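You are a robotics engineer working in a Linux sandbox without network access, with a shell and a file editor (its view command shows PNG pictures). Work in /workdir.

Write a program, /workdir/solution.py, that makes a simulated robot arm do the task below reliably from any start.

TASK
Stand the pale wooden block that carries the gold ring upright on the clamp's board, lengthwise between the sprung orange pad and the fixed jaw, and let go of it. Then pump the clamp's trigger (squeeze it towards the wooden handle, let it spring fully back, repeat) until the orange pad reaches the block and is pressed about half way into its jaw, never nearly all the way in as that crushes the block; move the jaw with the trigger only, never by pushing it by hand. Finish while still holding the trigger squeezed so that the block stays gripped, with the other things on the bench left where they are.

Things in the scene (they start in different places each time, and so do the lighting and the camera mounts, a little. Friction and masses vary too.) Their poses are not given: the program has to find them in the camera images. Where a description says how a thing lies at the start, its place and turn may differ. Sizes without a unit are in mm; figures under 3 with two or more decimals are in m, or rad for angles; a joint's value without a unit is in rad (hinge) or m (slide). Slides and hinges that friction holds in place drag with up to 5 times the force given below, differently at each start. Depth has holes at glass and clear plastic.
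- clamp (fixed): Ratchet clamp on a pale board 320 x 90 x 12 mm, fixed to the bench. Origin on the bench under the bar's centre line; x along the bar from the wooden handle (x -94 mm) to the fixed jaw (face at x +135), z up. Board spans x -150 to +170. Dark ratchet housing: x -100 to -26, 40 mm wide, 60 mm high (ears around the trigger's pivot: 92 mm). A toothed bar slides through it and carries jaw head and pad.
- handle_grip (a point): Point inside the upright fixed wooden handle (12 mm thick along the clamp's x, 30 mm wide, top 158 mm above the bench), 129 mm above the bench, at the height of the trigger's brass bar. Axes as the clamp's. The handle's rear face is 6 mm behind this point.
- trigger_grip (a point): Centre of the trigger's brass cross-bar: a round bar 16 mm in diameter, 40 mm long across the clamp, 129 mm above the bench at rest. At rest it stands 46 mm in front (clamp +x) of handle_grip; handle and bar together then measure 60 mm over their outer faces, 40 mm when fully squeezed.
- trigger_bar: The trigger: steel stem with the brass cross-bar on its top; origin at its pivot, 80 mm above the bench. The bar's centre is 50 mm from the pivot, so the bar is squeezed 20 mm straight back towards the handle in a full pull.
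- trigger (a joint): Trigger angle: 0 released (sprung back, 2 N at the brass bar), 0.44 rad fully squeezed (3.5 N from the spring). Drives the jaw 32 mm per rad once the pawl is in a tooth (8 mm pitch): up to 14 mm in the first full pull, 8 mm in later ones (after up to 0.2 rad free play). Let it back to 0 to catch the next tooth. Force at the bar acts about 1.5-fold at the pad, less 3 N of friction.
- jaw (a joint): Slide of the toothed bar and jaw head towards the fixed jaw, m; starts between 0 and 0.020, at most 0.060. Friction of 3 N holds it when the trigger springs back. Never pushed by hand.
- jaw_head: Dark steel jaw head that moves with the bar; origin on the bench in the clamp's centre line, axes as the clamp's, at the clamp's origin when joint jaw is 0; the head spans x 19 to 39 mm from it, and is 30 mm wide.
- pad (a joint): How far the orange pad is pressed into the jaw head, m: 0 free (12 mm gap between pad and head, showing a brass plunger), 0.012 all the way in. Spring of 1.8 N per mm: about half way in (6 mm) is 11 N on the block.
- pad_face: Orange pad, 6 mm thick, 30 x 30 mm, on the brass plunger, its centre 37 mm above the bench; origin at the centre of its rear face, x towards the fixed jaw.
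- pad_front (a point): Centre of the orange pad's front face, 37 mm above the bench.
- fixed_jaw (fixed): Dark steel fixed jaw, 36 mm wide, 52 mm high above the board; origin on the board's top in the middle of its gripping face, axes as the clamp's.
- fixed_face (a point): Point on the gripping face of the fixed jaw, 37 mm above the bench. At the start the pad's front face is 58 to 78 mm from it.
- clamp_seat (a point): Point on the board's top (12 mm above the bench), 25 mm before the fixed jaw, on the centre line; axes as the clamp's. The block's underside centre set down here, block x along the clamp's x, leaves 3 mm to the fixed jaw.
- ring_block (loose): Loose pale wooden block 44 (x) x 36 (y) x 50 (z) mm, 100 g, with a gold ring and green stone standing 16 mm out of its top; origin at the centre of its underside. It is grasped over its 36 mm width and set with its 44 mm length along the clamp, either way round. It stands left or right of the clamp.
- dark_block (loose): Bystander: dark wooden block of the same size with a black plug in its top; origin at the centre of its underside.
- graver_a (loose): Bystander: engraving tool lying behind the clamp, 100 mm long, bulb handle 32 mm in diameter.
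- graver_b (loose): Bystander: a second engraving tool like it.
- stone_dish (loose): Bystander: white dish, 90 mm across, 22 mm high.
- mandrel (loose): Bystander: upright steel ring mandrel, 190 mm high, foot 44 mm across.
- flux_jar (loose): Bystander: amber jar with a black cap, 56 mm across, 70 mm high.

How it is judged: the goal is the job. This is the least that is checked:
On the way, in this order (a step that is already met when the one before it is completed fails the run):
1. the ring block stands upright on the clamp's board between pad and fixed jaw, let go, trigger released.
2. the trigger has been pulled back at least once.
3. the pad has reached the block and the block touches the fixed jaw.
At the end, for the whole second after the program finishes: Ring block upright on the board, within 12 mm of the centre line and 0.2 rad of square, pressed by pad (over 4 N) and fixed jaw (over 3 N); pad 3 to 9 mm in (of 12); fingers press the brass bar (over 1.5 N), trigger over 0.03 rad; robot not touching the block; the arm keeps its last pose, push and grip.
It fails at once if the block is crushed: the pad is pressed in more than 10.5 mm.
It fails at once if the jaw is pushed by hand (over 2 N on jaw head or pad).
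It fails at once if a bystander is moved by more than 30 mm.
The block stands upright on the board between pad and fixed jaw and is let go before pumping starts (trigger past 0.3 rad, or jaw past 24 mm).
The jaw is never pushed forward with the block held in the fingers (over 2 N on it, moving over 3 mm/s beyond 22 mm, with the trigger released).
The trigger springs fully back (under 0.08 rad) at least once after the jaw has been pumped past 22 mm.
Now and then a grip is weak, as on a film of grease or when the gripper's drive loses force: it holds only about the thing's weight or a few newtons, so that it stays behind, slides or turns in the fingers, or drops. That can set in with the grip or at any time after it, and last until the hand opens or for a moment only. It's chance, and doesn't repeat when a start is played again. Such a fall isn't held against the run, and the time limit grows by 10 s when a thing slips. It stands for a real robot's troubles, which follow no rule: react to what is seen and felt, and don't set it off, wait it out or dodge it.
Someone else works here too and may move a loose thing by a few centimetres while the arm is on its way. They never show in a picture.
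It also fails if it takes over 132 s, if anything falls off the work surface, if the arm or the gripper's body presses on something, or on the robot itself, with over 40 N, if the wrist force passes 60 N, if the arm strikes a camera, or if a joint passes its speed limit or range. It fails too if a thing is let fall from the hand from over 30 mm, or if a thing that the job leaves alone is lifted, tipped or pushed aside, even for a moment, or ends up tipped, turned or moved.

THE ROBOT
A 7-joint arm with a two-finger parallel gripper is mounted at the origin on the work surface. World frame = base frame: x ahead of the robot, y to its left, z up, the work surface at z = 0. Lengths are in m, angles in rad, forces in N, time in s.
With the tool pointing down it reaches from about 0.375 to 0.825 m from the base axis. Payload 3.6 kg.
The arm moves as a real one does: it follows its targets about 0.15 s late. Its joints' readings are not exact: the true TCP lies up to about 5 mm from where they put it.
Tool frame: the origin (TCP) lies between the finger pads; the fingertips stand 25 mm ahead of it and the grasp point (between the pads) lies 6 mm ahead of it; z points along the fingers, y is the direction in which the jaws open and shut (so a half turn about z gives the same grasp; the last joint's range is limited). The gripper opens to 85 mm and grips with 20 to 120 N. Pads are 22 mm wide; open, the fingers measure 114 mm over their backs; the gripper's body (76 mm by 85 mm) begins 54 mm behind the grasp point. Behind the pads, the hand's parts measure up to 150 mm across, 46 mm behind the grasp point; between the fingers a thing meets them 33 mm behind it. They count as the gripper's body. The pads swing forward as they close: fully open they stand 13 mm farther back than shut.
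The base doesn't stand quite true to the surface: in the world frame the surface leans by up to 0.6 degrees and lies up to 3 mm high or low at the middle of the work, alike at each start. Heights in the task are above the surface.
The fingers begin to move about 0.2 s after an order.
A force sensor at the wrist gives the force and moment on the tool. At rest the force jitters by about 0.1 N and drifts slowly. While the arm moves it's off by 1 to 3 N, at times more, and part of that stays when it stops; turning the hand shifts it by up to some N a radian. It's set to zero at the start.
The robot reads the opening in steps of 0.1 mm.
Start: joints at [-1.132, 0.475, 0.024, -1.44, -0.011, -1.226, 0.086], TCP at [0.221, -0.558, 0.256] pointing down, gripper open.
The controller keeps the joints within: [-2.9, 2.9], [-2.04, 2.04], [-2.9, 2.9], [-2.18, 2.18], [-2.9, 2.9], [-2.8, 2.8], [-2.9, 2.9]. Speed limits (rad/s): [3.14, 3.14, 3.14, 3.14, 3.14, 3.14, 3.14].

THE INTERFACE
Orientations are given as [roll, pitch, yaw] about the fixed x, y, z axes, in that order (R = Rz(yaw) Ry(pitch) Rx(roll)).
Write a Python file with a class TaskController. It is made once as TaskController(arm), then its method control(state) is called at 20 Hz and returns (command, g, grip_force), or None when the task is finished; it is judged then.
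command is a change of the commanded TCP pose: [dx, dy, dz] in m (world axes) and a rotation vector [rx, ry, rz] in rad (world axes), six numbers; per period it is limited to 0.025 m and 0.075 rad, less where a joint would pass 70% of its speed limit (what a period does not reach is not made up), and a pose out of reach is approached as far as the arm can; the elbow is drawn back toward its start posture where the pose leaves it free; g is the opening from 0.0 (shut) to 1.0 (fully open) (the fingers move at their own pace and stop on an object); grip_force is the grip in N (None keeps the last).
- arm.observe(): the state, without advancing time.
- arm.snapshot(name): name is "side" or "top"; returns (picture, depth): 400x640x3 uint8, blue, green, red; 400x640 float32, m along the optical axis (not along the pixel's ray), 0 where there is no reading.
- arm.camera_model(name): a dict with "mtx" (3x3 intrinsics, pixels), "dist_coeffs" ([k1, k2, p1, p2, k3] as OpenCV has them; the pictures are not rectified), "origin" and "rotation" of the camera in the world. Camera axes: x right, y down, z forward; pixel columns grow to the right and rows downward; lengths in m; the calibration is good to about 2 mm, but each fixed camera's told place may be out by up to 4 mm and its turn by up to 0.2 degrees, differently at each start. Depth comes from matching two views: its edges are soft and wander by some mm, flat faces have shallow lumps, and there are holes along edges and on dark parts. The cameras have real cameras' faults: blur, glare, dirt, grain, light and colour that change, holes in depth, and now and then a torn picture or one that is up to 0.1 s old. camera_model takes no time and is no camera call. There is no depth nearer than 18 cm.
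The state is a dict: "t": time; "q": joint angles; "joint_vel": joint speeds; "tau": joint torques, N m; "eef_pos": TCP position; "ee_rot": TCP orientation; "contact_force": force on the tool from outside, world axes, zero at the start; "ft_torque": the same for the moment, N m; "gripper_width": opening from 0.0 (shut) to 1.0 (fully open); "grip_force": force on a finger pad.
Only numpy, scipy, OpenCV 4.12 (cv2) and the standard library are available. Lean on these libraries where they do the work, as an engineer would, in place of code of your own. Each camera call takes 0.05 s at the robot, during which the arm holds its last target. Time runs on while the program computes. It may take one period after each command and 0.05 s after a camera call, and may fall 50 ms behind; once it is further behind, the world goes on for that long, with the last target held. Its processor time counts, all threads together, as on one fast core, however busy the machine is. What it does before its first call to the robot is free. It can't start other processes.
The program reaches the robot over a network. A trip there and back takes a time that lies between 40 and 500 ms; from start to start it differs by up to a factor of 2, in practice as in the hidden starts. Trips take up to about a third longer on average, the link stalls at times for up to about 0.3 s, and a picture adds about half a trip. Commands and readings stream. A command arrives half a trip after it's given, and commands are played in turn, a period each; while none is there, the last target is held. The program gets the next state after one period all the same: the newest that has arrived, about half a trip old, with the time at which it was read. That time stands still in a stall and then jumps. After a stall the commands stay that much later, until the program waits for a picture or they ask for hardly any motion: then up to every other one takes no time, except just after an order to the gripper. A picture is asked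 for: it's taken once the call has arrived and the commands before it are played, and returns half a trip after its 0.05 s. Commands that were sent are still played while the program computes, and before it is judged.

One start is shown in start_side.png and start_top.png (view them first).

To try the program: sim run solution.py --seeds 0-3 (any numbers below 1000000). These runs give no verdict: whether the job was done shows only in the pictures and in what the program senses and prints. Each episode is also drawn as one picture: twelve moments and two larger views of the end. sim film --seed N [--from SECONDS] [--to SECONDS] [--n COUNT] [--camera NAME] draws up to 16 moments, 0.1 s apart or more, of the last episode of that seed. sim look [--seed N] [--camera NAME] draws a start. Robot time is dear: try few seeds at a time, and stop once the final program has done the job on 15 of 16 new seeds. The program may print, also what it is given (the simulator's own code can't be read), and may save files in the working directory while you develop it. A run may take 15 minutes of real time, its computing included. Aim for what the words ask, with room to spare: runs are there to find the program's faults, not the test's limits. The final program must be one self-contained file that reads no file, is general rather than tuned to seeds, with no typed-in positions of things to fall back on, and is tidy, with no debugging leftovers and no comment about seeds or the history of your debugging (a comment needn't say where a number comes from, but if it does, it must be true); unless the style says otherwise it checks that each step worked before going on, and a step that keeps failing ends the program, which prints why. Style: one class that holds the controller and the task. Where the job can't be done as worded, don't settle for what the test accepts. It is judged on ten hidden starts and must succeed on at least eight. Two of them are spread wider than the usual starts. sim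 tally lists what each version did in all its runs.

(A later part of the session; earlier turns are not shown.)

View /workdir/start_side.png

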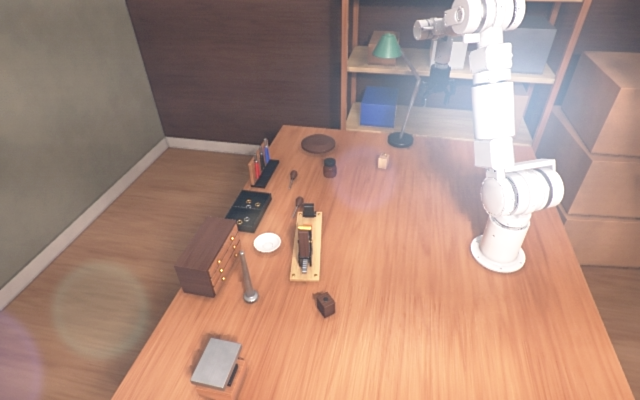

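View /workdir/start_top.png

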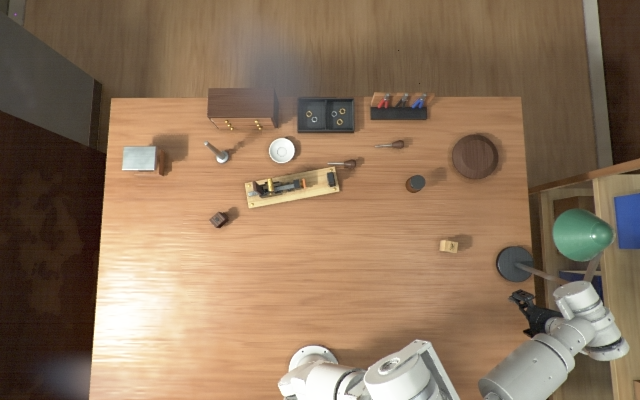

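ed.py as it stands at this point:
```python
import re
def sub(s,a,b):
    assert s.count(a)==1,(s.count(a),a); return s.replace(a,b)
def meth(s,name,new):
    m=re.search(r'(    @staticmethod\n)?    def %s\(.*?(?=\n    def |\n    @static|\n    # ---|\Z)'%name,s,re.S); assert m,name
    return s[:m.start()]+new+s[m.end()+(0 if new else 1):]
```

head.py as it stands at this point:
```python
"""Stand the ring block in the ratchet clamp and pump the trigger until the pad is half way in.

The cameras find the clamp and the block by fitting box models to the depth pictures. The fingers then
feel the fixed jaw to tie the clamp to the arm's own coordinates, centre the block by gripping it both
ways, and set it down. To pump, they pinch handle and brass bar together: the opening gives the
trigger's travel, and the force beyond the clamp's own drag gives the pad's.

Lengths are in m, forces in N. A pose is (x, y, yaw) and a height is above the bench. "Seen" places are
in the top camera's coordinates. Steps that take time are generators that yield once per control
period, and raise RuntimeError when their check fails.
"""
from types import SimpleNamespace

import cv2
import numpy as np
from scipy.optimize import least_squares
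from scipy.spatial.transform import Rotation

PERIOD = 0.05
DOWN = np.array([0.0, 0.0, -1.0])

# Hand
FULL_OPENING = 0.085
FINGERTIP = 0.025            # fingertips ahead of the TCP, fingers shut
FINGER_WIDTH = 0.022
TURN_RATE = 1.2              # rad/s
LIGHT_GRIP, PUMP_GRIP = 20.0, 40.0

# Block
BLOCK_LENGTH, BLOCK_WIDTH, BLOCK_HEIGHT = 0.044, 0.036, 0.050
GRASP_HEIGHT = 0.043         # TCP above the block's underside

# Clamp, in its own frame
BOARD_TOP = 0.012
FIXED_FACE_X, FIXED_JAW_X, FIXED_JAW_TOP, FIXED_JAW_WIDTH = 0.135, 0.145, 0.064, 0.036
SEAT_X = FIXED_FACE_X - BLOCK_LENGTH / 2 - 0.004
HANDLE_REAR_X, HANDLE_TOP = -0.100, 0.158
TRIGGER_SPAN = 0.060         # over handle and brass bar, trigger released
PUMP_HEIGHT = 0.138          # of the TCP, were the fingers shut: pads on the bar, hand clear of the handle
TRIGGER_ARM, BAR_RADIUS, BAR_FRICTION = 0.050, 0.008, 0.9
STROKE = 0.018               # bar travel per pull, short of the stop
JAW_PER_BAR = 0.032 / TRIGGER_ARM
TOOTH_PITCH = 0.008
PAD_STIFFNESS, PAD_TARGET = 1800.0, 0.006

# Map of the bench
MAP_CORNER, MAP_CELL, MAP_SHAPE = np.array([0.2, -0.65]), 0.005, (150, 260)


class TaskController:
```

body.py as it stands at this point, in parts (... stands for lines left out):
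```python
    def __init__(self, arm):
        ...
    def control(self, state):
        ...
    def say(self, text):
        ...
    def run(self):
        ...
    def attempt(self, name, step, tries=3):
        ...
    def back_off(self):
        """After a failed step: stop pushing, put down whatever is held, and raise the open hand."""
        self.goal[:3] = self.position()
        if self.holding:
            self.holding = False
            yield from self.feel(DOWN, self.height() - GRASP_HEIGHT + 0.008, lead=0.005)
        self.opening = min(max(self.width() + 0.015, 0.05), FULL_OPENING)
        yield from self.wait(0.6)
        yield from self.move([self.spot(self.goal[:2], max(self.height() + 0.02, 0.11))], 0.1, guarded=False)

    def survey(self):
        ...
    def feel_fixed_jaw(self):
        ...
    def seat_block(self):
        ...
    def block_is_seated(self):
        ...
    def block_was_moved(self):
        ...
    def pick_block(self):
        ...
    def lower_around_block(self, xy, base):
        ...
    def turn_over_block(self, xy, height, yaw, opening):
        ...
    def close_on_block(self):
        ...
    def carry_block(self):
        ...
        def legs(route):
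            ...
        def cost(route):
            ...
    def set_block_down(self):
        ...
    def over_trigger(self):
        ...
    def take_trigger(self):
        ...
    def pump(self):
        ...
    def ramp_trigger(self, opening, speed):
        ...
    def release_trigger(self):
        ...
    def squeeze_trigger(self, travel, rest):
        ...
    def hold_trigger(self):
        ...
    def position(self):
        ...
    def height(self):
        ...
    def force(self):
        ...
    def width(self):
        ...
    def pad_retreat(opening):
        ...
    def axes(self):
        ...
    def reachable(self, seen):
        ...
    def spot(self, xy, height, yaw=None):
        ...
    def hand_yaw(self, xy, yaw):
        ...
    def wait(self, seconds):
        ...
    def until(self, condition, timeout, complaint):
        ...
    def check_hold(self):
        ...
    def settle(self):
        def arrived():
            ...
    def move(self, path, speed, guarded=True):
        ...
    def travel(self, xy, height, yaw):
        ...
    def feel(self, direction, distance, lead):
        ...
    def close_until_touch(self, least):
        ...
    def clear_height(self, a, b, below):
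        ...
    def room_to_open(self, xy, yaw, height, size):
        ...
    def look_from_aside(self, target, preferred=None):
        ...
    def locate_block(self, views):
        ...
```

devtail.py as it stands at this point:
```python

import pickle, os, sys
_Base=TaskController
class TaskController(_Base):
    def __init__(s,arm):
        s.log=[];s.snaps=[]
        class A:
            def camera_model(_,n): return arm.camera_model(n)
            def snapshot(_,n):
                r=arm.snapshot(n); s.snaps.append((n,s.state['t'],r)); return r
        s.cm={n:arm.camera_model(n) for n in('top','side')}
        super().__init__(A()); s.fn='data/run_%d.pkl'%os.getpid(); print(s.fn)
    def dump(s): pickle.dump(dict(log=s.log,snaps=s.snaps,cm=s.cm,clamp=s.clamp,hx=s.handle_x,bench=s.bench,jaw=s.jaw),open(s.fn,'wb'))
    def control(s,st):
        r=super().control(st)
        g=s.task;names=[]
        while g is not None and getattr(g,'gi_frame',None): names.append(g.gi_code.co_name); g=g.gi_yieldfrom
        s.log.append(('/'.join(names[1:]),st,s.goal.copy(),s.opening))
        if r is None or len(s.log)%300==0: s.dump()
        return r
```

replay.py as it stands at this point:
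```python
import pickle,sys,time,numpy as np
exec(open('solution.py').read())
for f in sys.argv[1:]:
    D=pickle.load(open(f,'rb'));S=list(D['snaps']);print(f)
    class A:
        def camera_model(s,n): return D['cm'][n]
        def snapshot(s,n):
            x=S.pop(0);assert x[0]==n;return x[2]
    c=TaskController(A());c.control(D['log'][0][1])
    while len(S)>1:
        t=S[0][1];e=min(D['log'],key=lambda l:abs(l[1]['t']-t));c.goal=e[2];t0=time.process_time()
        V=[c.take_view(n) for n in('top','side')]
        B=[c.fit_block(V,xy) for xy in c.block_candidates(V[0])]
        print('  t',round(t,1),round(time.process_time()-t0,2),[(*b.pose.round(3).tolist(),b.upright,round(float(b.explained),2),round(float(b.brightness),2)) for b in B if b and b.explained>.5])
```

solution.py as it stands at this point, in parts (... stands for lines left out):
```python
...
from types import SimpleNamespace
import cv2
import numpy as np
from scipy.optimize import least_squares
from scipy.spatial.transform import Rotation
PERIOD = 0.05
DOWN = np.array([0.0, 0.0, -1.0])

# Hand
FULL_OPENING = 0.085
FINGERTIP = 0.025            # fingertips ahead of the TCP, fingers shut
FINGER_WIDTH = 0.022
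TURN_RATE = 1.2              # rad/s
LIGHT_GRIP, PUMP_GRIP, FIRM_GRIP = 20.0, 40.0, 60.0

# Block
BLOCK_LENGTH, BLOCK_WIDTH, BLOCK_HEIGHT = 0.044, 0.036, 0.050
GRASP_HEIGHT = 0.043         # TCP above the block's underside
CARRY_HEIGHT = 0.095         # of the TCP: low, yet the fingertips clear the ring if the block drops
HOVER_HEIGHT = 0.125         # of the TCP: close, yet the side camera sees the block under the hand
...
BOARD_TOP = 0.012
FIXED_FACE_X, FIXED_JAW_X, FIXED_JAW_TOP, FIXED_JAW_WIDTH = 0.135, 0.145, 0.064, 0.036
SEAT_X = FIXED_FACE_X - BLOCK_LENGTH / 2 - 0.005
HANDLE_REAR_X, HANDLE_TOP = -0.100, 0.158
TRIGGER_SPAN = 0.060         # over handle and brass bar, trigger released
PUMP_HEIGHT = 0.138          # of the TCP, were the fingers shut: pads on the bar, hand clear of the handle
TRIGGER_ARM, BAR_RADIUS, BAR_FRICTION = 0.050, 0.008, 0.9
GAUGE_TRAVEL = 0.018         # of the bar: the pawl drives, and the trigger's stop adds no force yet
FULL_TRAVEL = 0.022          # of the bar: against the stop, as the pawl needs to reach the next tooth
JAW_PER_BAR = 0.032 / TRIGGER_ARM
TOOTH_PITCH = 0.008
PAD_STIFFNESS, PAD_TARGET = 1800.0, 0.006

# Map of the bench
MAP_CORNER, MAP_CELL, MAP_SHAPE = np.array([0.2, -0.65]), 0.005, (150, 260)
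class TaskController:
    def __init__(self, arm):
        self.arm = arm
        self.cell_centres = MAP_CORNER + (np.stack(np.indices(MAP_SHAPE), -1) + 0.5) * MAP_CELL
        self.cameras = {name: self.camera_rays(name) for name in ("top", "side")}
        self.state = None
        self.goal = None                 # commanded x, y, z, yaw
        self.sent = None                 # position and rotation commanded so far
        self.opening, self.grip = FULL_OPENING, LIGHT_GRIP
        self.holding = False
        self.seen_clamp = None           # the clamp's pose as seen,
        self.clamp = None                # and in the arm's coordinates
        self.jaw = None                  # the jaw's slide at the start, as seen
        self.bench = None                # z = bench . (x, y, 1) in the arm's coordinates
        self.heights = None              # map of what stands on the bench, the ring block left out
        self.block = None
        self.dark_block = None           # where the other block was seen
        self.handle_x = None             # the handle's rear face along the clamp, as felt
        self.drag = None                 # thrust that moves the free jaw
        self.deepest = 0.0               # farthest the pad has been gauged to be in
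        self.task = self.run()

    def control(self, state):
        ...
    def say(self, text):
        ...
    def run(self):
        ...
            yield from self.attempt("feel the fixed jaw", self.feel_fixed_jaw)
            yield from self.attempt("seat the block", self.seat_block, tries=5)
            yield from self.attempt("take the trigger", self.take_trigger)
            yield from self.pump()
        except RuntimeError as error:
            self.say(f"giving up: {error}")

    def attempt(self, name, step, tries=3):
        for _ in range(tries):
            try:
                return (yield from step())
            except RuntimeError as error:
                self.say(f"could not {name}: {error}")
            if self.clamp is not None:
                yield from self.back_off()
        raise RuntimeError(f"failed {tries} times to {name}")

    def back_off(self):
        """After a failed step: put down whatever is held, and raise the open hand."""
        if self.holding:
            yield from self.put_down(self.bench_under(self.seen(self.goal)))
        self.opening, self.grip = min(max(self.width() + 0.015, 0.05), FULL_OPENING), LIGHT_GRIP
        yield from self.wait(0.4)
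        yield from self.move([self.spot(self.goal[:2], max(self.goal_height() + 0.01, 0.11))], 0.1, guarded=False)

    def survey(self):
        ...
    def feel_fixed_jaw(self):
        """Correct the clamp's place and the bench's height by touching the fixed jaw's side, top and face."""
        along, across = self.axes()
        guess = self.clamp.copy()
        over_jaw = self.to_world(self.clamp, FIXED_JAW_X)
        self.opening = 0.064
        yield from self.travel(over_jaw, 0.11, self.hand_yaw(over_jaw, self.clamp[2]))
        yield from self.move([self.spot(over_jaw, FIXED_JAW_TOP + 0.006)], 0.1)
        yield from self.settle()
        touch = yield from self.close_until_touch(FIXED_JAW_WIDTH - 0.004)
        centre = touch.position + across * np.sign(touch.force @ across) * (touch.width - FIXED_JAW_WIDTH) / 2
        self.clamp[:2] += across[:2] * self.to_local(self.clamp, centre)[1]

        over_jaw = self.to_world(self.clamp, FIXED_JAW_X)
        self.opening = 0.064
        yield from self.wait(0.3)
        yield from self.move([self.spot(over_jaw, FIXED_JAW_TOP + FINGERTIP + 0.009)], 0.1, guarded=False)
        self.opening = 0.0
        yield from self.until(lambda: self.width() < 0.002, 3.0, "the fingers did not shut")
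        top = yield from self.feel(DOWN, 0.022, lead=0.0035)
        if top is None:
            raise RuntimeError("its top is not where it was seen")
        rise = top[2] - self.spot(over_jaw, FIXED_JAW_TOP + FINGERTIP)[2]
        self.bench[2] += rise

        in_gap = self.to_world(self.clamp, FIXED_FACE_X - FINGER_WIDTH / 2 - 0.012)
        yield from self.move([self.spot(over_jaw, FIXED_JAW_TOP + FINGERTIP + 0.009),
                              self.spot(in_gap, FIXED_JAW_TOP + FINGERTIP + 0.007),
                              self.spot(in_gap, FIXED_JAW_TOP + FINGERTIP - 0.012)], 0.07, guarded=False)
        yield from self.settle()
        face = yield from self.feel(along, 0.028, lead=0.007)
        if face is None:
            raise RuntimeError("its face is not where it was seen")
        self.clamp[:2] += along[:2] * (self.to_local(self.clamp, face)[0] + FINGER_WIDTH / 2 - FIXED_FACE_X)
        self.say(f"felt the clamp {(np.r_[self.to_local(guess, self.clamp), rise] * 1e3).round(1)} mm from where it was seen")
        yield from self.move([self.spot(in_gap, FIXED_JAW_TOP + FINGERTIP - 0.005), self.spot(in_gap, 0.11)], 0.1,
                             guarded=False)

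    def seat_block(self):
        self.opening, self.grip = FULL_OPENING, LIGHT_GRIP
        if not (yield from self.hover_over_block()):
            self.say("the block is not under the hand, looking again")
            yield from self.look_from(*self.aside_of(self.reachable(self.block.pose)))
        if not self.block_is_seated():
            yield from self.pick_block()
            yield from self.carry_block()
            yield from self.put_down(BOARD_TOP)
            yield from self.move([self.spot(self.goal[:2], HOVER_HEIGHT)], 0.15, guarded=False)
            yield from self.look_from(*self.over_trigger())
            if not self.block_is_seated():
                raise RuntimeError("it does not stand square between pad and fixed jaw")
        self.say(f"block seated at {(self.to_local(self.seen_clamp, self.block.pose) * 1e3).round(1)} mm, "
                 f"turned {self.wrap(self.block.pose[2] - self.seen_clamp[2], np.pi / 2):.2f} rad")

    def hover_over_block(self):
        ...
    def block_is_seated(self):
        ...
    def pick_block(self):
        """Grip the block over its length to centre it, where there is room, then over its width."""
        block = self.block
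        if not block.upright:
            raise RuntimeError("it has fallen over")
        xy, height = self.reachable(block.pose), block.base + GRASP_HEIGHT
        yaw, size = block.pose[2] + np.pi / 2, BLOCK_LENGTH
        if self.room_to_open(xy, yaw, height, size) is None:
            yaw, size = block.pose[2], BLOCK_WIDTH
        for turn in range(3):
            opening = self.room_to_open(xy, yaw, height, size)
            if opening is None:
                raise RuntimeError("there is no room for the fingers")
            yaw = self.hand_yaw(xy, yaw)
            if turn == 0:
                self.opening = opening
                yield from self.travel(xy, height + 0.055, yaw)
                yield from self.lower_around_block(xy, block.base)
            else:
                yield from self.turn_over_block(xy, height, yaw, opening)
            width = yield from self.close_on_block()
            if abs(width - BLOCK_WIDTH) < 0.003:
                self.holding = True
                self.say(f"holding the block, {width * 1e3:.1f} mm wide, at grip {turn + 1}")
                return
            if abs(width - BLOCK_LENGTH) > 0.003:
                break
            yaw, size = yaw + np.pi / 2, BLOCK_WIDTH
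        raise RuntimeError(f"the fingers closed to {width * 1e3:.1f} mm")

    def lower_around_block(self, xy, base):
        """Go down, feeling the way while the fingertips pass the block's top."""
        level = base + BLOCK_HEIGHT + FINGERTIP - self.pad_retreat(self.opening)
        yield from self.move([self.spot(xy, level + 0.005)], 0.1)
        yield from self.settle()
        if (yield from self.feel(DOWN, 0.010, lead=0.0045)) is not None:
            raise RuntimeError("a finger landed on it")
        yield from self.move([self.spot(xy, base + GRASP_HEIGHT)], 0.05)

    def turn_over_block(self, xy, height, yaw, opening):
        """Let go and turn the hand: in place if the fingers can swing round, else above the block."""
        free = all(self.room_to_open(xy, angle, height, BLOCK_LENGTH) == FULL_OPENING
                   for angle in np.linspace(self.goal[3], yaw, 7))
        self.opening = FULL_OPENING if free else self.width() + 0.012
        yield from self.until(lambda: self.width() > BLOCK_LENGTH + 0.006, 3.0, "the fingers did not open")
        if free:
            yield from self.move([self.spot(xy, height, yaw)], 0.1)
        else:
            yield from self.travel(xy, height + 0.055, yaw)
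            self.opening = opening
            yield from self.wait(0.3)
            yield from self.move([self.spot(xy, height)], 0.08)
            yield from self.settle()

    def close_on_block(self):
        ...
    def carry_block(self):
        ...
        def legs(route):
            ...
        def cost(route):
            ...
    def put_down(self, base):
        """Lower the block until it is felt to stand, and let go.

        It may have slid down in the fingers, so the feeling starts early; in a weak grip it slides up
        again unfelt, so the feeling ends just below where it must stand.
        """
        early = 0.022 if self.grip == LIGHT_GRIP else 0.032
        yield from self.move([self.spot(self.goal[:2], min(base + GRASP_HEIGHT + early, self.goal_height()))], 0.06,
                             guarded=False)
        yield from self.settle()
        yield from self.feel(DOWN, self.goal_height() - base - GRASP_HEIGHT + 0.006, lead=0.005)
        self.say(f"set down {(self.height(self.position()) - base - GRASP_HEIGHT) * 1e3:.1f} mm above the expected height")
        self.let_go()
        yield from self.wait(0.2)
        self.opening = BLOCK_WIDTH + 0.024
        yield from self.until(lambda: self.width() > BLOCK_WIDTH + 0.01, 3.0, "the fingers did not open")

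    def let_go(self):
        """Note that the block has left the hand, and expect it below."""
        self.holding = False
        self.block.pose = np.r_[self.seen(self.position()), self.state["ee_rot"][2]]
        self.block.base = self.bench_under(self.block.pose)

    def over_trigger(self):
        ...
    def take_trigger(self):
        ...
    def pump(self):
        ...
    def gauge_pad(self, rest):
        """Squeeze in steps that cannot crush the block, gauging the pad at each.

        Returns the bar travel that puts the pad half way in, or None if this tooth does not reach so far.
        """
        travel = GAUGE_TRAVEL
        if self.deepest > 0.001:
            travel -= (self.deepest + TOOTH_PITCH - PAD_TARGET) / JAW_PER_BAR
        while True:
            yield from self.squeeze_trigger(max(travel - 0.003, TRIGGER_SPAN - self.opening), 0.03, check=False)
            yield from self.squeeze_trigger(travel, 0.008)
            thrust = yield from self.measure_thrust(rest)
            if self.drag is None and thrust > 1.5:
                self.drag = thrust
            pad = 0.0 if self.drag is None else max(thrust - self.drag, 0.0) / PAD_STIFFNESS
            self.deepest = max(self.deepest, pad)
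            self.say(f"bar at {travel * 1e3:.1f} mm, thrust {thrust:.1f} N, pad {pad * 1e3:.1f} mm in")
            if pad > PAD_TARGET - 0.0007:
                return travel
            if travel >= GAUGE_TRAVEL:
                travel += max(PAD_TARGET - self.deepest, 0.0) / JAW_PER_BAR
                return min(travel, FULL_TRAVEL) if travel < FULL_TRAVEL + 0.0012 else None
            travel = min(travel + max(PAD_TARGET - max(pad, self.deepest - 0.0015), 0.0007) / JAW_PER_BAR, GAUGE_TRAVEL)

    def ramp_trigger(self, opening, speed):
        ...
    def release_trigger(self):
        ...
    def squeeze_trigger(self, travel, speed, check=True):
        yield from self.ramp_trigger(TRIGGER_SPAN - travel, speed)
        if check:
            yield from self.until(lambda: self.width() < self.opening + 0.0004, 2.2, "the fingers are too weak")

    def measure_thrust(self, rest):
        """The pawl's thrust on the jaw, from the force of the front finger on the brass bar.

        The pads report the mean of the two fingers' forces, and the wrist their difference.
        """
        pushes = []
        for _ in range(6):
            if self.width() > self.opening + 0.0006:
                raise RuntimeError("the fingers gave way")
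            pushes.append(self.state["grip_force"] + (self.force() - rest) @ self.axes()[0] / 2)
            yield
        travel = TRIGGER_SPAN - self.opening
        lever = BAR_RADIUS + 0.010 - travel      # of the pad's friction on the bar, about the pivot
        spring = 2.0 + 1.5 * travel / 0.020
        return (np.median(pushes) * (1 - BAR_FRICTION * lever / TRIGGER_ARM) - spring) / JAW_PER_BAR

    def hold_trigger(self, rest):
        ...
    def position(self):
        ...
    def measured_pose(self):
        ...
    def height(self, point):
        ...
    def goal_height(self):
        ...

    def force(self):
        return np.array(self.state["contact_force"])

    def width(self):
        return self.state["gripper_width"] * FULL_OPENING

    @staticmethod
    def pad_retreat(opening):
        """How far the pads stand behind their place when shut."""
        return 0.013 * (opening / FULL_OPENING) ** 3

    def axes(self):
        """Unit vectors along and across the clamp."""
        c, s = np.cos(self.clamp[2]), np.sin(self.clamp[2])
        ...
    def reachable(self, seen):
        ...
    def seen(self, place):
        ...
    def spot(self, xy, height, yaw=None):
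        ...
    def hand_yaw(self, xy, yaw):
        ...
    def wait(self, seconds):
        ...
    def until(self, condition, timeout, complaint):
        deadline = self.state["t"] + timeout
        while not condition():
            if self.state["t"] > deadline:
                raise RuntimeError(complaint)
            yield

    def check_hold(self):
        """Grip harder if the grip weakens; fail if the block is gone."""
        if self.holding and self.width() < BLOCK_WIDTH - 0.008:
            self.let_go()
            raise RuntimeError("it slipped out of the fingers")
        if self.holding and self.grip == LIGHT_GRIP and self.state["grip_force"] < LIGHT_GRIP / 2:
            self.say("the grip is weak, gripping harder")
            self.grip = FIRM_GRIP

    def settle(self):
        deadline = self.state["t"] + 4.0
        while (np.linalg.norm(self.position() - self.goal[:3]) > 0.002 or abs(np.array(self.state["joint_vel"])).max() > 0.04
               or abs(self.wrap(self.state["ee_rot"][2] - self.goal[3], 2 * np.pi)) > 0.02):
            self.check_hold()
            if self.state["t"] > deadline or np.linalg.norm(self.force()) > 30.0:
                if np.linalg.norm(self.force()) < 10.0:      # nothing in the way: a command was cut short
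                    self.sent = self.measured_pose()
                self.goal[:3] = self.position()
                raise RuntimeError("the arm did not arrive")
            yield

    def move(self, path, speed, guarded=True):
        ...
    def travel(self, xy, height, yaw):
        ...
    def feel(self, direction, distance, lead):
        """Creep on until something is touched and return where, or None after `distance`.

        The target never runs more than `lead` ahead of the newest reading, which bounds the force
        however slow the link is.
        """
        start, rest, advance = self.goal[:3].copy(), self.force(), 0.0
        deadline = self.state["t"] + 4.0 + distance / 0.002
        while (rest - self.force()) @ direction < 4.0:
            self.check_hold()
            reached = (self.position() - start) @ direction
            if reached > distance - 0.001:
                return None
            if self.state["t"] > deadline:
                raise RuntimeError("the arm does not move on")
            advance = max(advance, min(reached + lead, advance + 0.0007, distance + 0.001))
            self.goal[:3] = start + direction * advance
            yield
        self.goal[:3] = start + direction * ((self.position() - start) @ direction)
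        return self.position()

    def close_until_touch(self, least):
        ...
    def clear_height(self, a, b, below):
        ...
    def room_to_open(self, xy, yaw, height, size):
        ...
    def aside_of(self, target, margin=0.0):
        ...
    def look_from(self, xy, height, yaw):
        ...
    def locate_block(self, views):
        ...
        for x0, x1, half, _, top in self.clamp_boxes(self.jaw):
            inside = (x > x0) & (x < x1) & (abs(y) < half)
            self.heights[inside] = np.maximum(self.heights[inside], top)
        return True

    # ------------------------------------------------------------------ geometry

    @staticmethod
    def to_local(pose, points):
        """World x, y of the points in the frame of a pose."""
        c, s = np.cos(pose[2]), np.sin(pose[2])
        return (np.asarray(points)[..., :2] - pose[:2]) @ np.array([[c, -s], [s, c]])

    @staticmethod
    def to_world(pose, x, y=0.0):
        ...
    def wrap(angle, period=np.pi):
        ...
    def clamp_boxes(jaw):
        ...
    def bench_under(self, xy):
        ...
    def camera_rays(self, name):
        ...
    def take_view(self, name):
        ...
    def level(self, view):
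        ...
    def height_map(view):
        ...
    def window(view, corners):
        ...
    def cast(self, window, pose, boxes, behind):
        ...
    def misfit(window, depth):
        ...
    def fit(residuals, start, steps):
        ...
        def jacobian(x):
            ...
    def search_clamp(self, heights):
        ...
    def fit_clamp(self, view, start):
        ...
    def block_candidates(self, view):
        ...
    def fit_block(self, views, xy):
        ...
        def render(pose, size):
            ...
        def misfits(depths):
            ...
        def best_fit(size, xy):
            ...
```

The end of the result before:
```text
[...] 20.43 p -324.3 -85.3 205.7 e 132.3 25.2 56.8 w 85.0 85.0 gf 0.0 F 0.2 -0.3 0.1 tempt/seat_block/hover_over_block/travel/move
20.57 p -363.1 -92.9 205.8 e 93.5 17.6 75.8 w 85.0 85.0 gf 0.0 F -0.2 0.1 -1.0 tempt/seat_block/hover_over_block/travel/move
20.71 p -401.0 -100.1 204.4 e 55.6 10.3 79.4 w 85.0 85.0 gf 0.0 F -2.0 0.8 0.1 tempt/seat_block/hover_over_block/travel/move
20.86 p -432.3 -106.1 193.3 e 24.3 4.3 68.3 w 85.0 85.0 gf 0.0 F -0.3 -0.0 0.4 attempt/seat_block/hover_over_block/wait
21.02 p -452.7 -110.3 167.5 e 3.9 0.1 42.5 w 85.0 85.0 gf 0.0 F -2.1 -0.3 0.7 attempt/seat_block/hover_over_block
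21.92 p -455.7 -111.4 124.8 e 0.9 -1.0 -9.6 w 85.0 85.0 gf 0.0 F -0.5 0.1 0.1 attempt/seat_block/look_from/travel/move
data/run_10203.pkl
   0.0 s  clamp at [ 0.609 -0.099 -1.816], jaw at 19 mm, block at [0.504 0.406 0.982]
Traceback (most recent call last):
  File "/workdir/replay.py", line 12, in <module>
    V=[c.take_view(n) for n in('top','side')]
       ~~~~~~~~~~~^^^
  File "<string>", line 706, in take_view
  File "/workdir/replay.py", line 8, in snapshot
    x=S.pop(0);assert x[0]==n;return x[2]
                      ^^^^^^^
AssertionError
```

```bash
cd /workdir; python3 - <<'E'
from ed import *
s=open('solution.py').read()
s=sub(s,'LIGHT_GRIP, PUMP_GRIP, FIRM_GRIP = 20.0, 40.0, 60.0','''LIGHT_GRIP, PUMP_GRIP = 20.0, 40.0
FINGER_STIFFNESS = 50000.0   # N/m: under load the opening stays this much above its order
DOWN_LEAD, SIDE_LEAD = 0.0035, 0.007   # see feel(); the arm is stiffer downwards than sideways''')
s=sub(s,'FULL_TRAVEL = 0.022 ','FULL_TRAVEL = 0.023 ')
s=sub(s,"return min(travel, FULL_TRAVEL) if travel < FULL_TRAVEL + 0.0012 else None","return travel if travel < FULL_TRAVEL else None")
s=sub(s,"lambda: self.width() < self.opening + 0.0004, 2.2,","lambda: self.fingers_behind() < 0.0003, 2.2,")
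s=sub(s,"if self.width() > self.opening + 0.0006:","if self.fingers_behind() > 0.0006:")
s=sub(s,"""    @staticmethod
    def pad_retreat""",'''    def fingers_behind(self):
        """How much wider the fingers are than their order and their load account for."""
        return self.width() - self.opening - self.state["grip_force"] / FINGER_STIFFNESS

    @staticmethod
    def pad_retreat''')
s=sub(s,"0.022, lead=0.0035)","0.022, DOWN_LEAD)")
s=sub(s,"0.028, lead=0.007)","0.032, SIDE_LEAD)")
s=sub(s,"0.010, lead=0.0045)","0.010, DOWN_LEAD)")
s=sub(s,"0.006, lead=0.005)","0.006, DOWN_LEAD)")
s=sub(s,"FINGER_WIDTH / 2 - 0.012)","FINGER_WIDTH / 2 - 0.014)")
s=s.replace("self.opening = 0.064","self.opening = 0.068")
s=sub(s,"early = 0.022 if self.grip == LIGHT_GRIP else 0.032","early = 0.032 if self.grip_was_weak else 0.016")
s=sub(s,"        self.holding = False\n        self.seen_clamp","        self.holding = False\n        self.grip_was_weak = False\n        self.seen_clamp")
s=sub(s,"                self.holding = True\n","                self.holding, self.grip_was_weak = True, False\n")
s=meth(s,'check_hold','''    def check_hold(self):
        """Fail if the block is gone; note a weak grip, after which it may hang lower."""
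        if self.holding and self.width() < BLOCK_WIDTH - 0.008:
            self.let_go()
            raise RuntimeError("it slipped out of the fingers")
        if self.holding and not self.grip_was_weak and self.state["grip_force"] < LIGHT_GRIP / 2:
            self.say("the grip has gone weak")
            self.grip_was_weak = True
''')
s=sub(s,"self.opening, self.grip = min(max(self.width() + 0.015, 0.05), FULL_OPENING), LIGHT_GRIP","self.opening = min(max(self.width() + 0.015, 0.05), FULL_OPENING)")
s=sub(s,"        self.opening, self.grip = FULL_OPENING, LIGHT_GRIP\n        if not (","        self.opening = FULL_OPENING\n        if not (")
s=meth(s,'attempt','''    def attempt(self, name, step, tries=3):
        for failures in range(tries):
            try:
                if failures and self.clamp is not None:
                    yield from self.back_off()
                return (yield from step())
            except RuntimeError as error:
                self.say(f"could not {name}: {error}")
        raise RuntimeError(f"failed {tries} times to {name}")
''')
s=sub(s,"self.goal[:3] = start + direction * ((self.position() - start) @ direction)","self.goal[:3] = start + direction * ((self.position() - start) @ direction - 0.0015)")
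open('solution.py','w').write(s)
s=open('devtail.py').read()
s=sub(s,"        if r is None or","""        if r is None and s.drag is not None:
            J=[]
            for _ in range(3):
                v=s.take_view('top');C=s.seen_clamp
                w=s.window(v,[[*s.to_world(C,x,y),z] for x in(.03,.17) for y in(-.04,.04) for z in(0,.06)])
                def res(p):
                    B=s.clamp_boxes(p[0]);B[-1,:2]=[.085,.091]
                    return s.misfit(w,s.cast(w,np.r_[s.to_world(C,p[1]),C[2]],np.vstack([B,[.091,.135,.018,.012,.062]]),w.bench))
                J.append(s.fit(res,np.array([.038,0.]),[.002,.0015]).x[0]-.034)
            print('   camera says pad in',(np.array(J)*1e3).round(1))
        if r is None or""")
open('devtail.py','w').write(s)
s=open('replay.py').read()
s=sub(s,"V=[c.take_view(n) for n in('top','side')]\n        B=[c.fit_block(V,xy) for xy in c.block_candidates(V[0])]","V=[c.take_view(n) for n in(('top','side') if S[0][0]=='top' and S[1][0]=='side' else (S[0][0],))]\n        B=[c.fit_block(V,xy) for xy in (c.block_candidates(V[0]) if len(V)>1 else [c.block.pose[:2]])]\n        if len(V)>1 and t>40: print('   single',[(c.to_local(c.seen_clamp,b.pose).round(4),round(b.explained,2)) for b in [c.fit_block([v],c.to_world(c.seen_clamp,.108)) for v in V] if b])")
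open('replay.py','w').write(s)
E
python3 replay.py data/run_*; python3 -c "
import pickle,cv2,numpy as np
ims=[]
for f in (10207,10208):
    S=pickle.load(open(f'data/run_{f}.pkl','rb'))['snaps']
    ims.append(np.hstack([cv2.resize(S[-2][2][0][150:280,230:430],None,fx=4,fy=4,interpolation=2),cv2.resize(S[2][2][0],(832,520))]))
cv2.imwrite('z1.png',np.vstack(ims))"
```

View /workdir/z1.png

```text
data/run_10203.pkl
   0.0 s  clamp at [ 0.609 -0.099 -1.816], jaw at 19 mm, block at [0.504 0.406 0.982]
  t 22.4 0.06 [(0.505, 0.405, 0.829, True, 0.89, 1.34)]
   single [(array([ 0.1104, -0.0012]), np.float64(0.87)), (array([ 0.1091, -0.    ]), np.float64(0.85))]
  t 50.4 0.47 [(0.512, -0.32, -0.139, True, 0.84, 0.65), (0.585, -0.206, 1.398, True, 0.86, 1.4), (0.634, -0.418, 1.068, True, 0.54, 0.59)]
data/run_10205.pkl
   0.0 s  clamp at [ 0.466 -0.105 -1.773], jaw at 11 mm, block at [0.449 0.361 0.958]
  t 21.0 0.07 [(0.468, 0.349, 0.944, True, 0.92, 1.28)]
  t 23.0 0.31 [(0.446, -0.339, 0.084, True, 0.81, 0.66), (0.466, 0.352, 1.07, True, 0.86, 1.33), (0.684, -0.396, 0.378, True, 0.58, 0.65)]
   single [(array([0.1124, 0.0011]), np.float64(0.86)), (array([0.114 , 0.0014]), np.float64(0.76))]
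  t 52.2 0.43 [(0.446, -0.338, 0.106, True, 0.82, 0.58), (0.445, -0.218, 1.412, True, 0.81, 1.17), (0.683, -0.396, 0.03, True, 0.56, 0.65)]
data/run_10207.pkl
   0.0 s  clamp at [ 0.474  0.141 -1.665], jaw at 8 mm, block at [0.487 0.38  1.102]
  t 19.3 0.05 [(0.486, 0.379, 1.178, True, 0.91, 1.15)]
   single [(array([ 0.1092, -0.0069]), np.float64(0.85)), (array([ 0.1072, -0.002 ]), np.float64(0.84))]
  t 43.9 0.35 [(0.439, -0.255, 0.478, True, 0.8, 0.63), (0.457, 0.032, 1.494, True, 0.83, 1.27), (0.665, -0.425, 2.869, True, 0.56, 0.74)]
data/run_10208.pkl
   0.0 s  clamp at [ 0.431 -0.066 -1.809], jaw at 4 mm, block at [ 0.628 -0.267  2.24 ]
  t 17.5 0.04 [(0.627, -0.271, 2.272, True, 0.89, 1.16)]
  t 30.2 0.04 [(0.628, -0.264, 2.101, True, 0.87, 1.16)]
   single [(array([0.11  , 0.0041]), np.float64(0.88)), (array([ 0.1103, -0.001 ]), np.float64(0.76))]
  t 51.3 0.42 [(0.486, 0.313, 0.092, True, 0.86, 0.88), (0.404, -0.174, 1.444, True, 0.78, 1.16), (0.64, -0.449, -0.046, True, 0.55, 0.75)]
```

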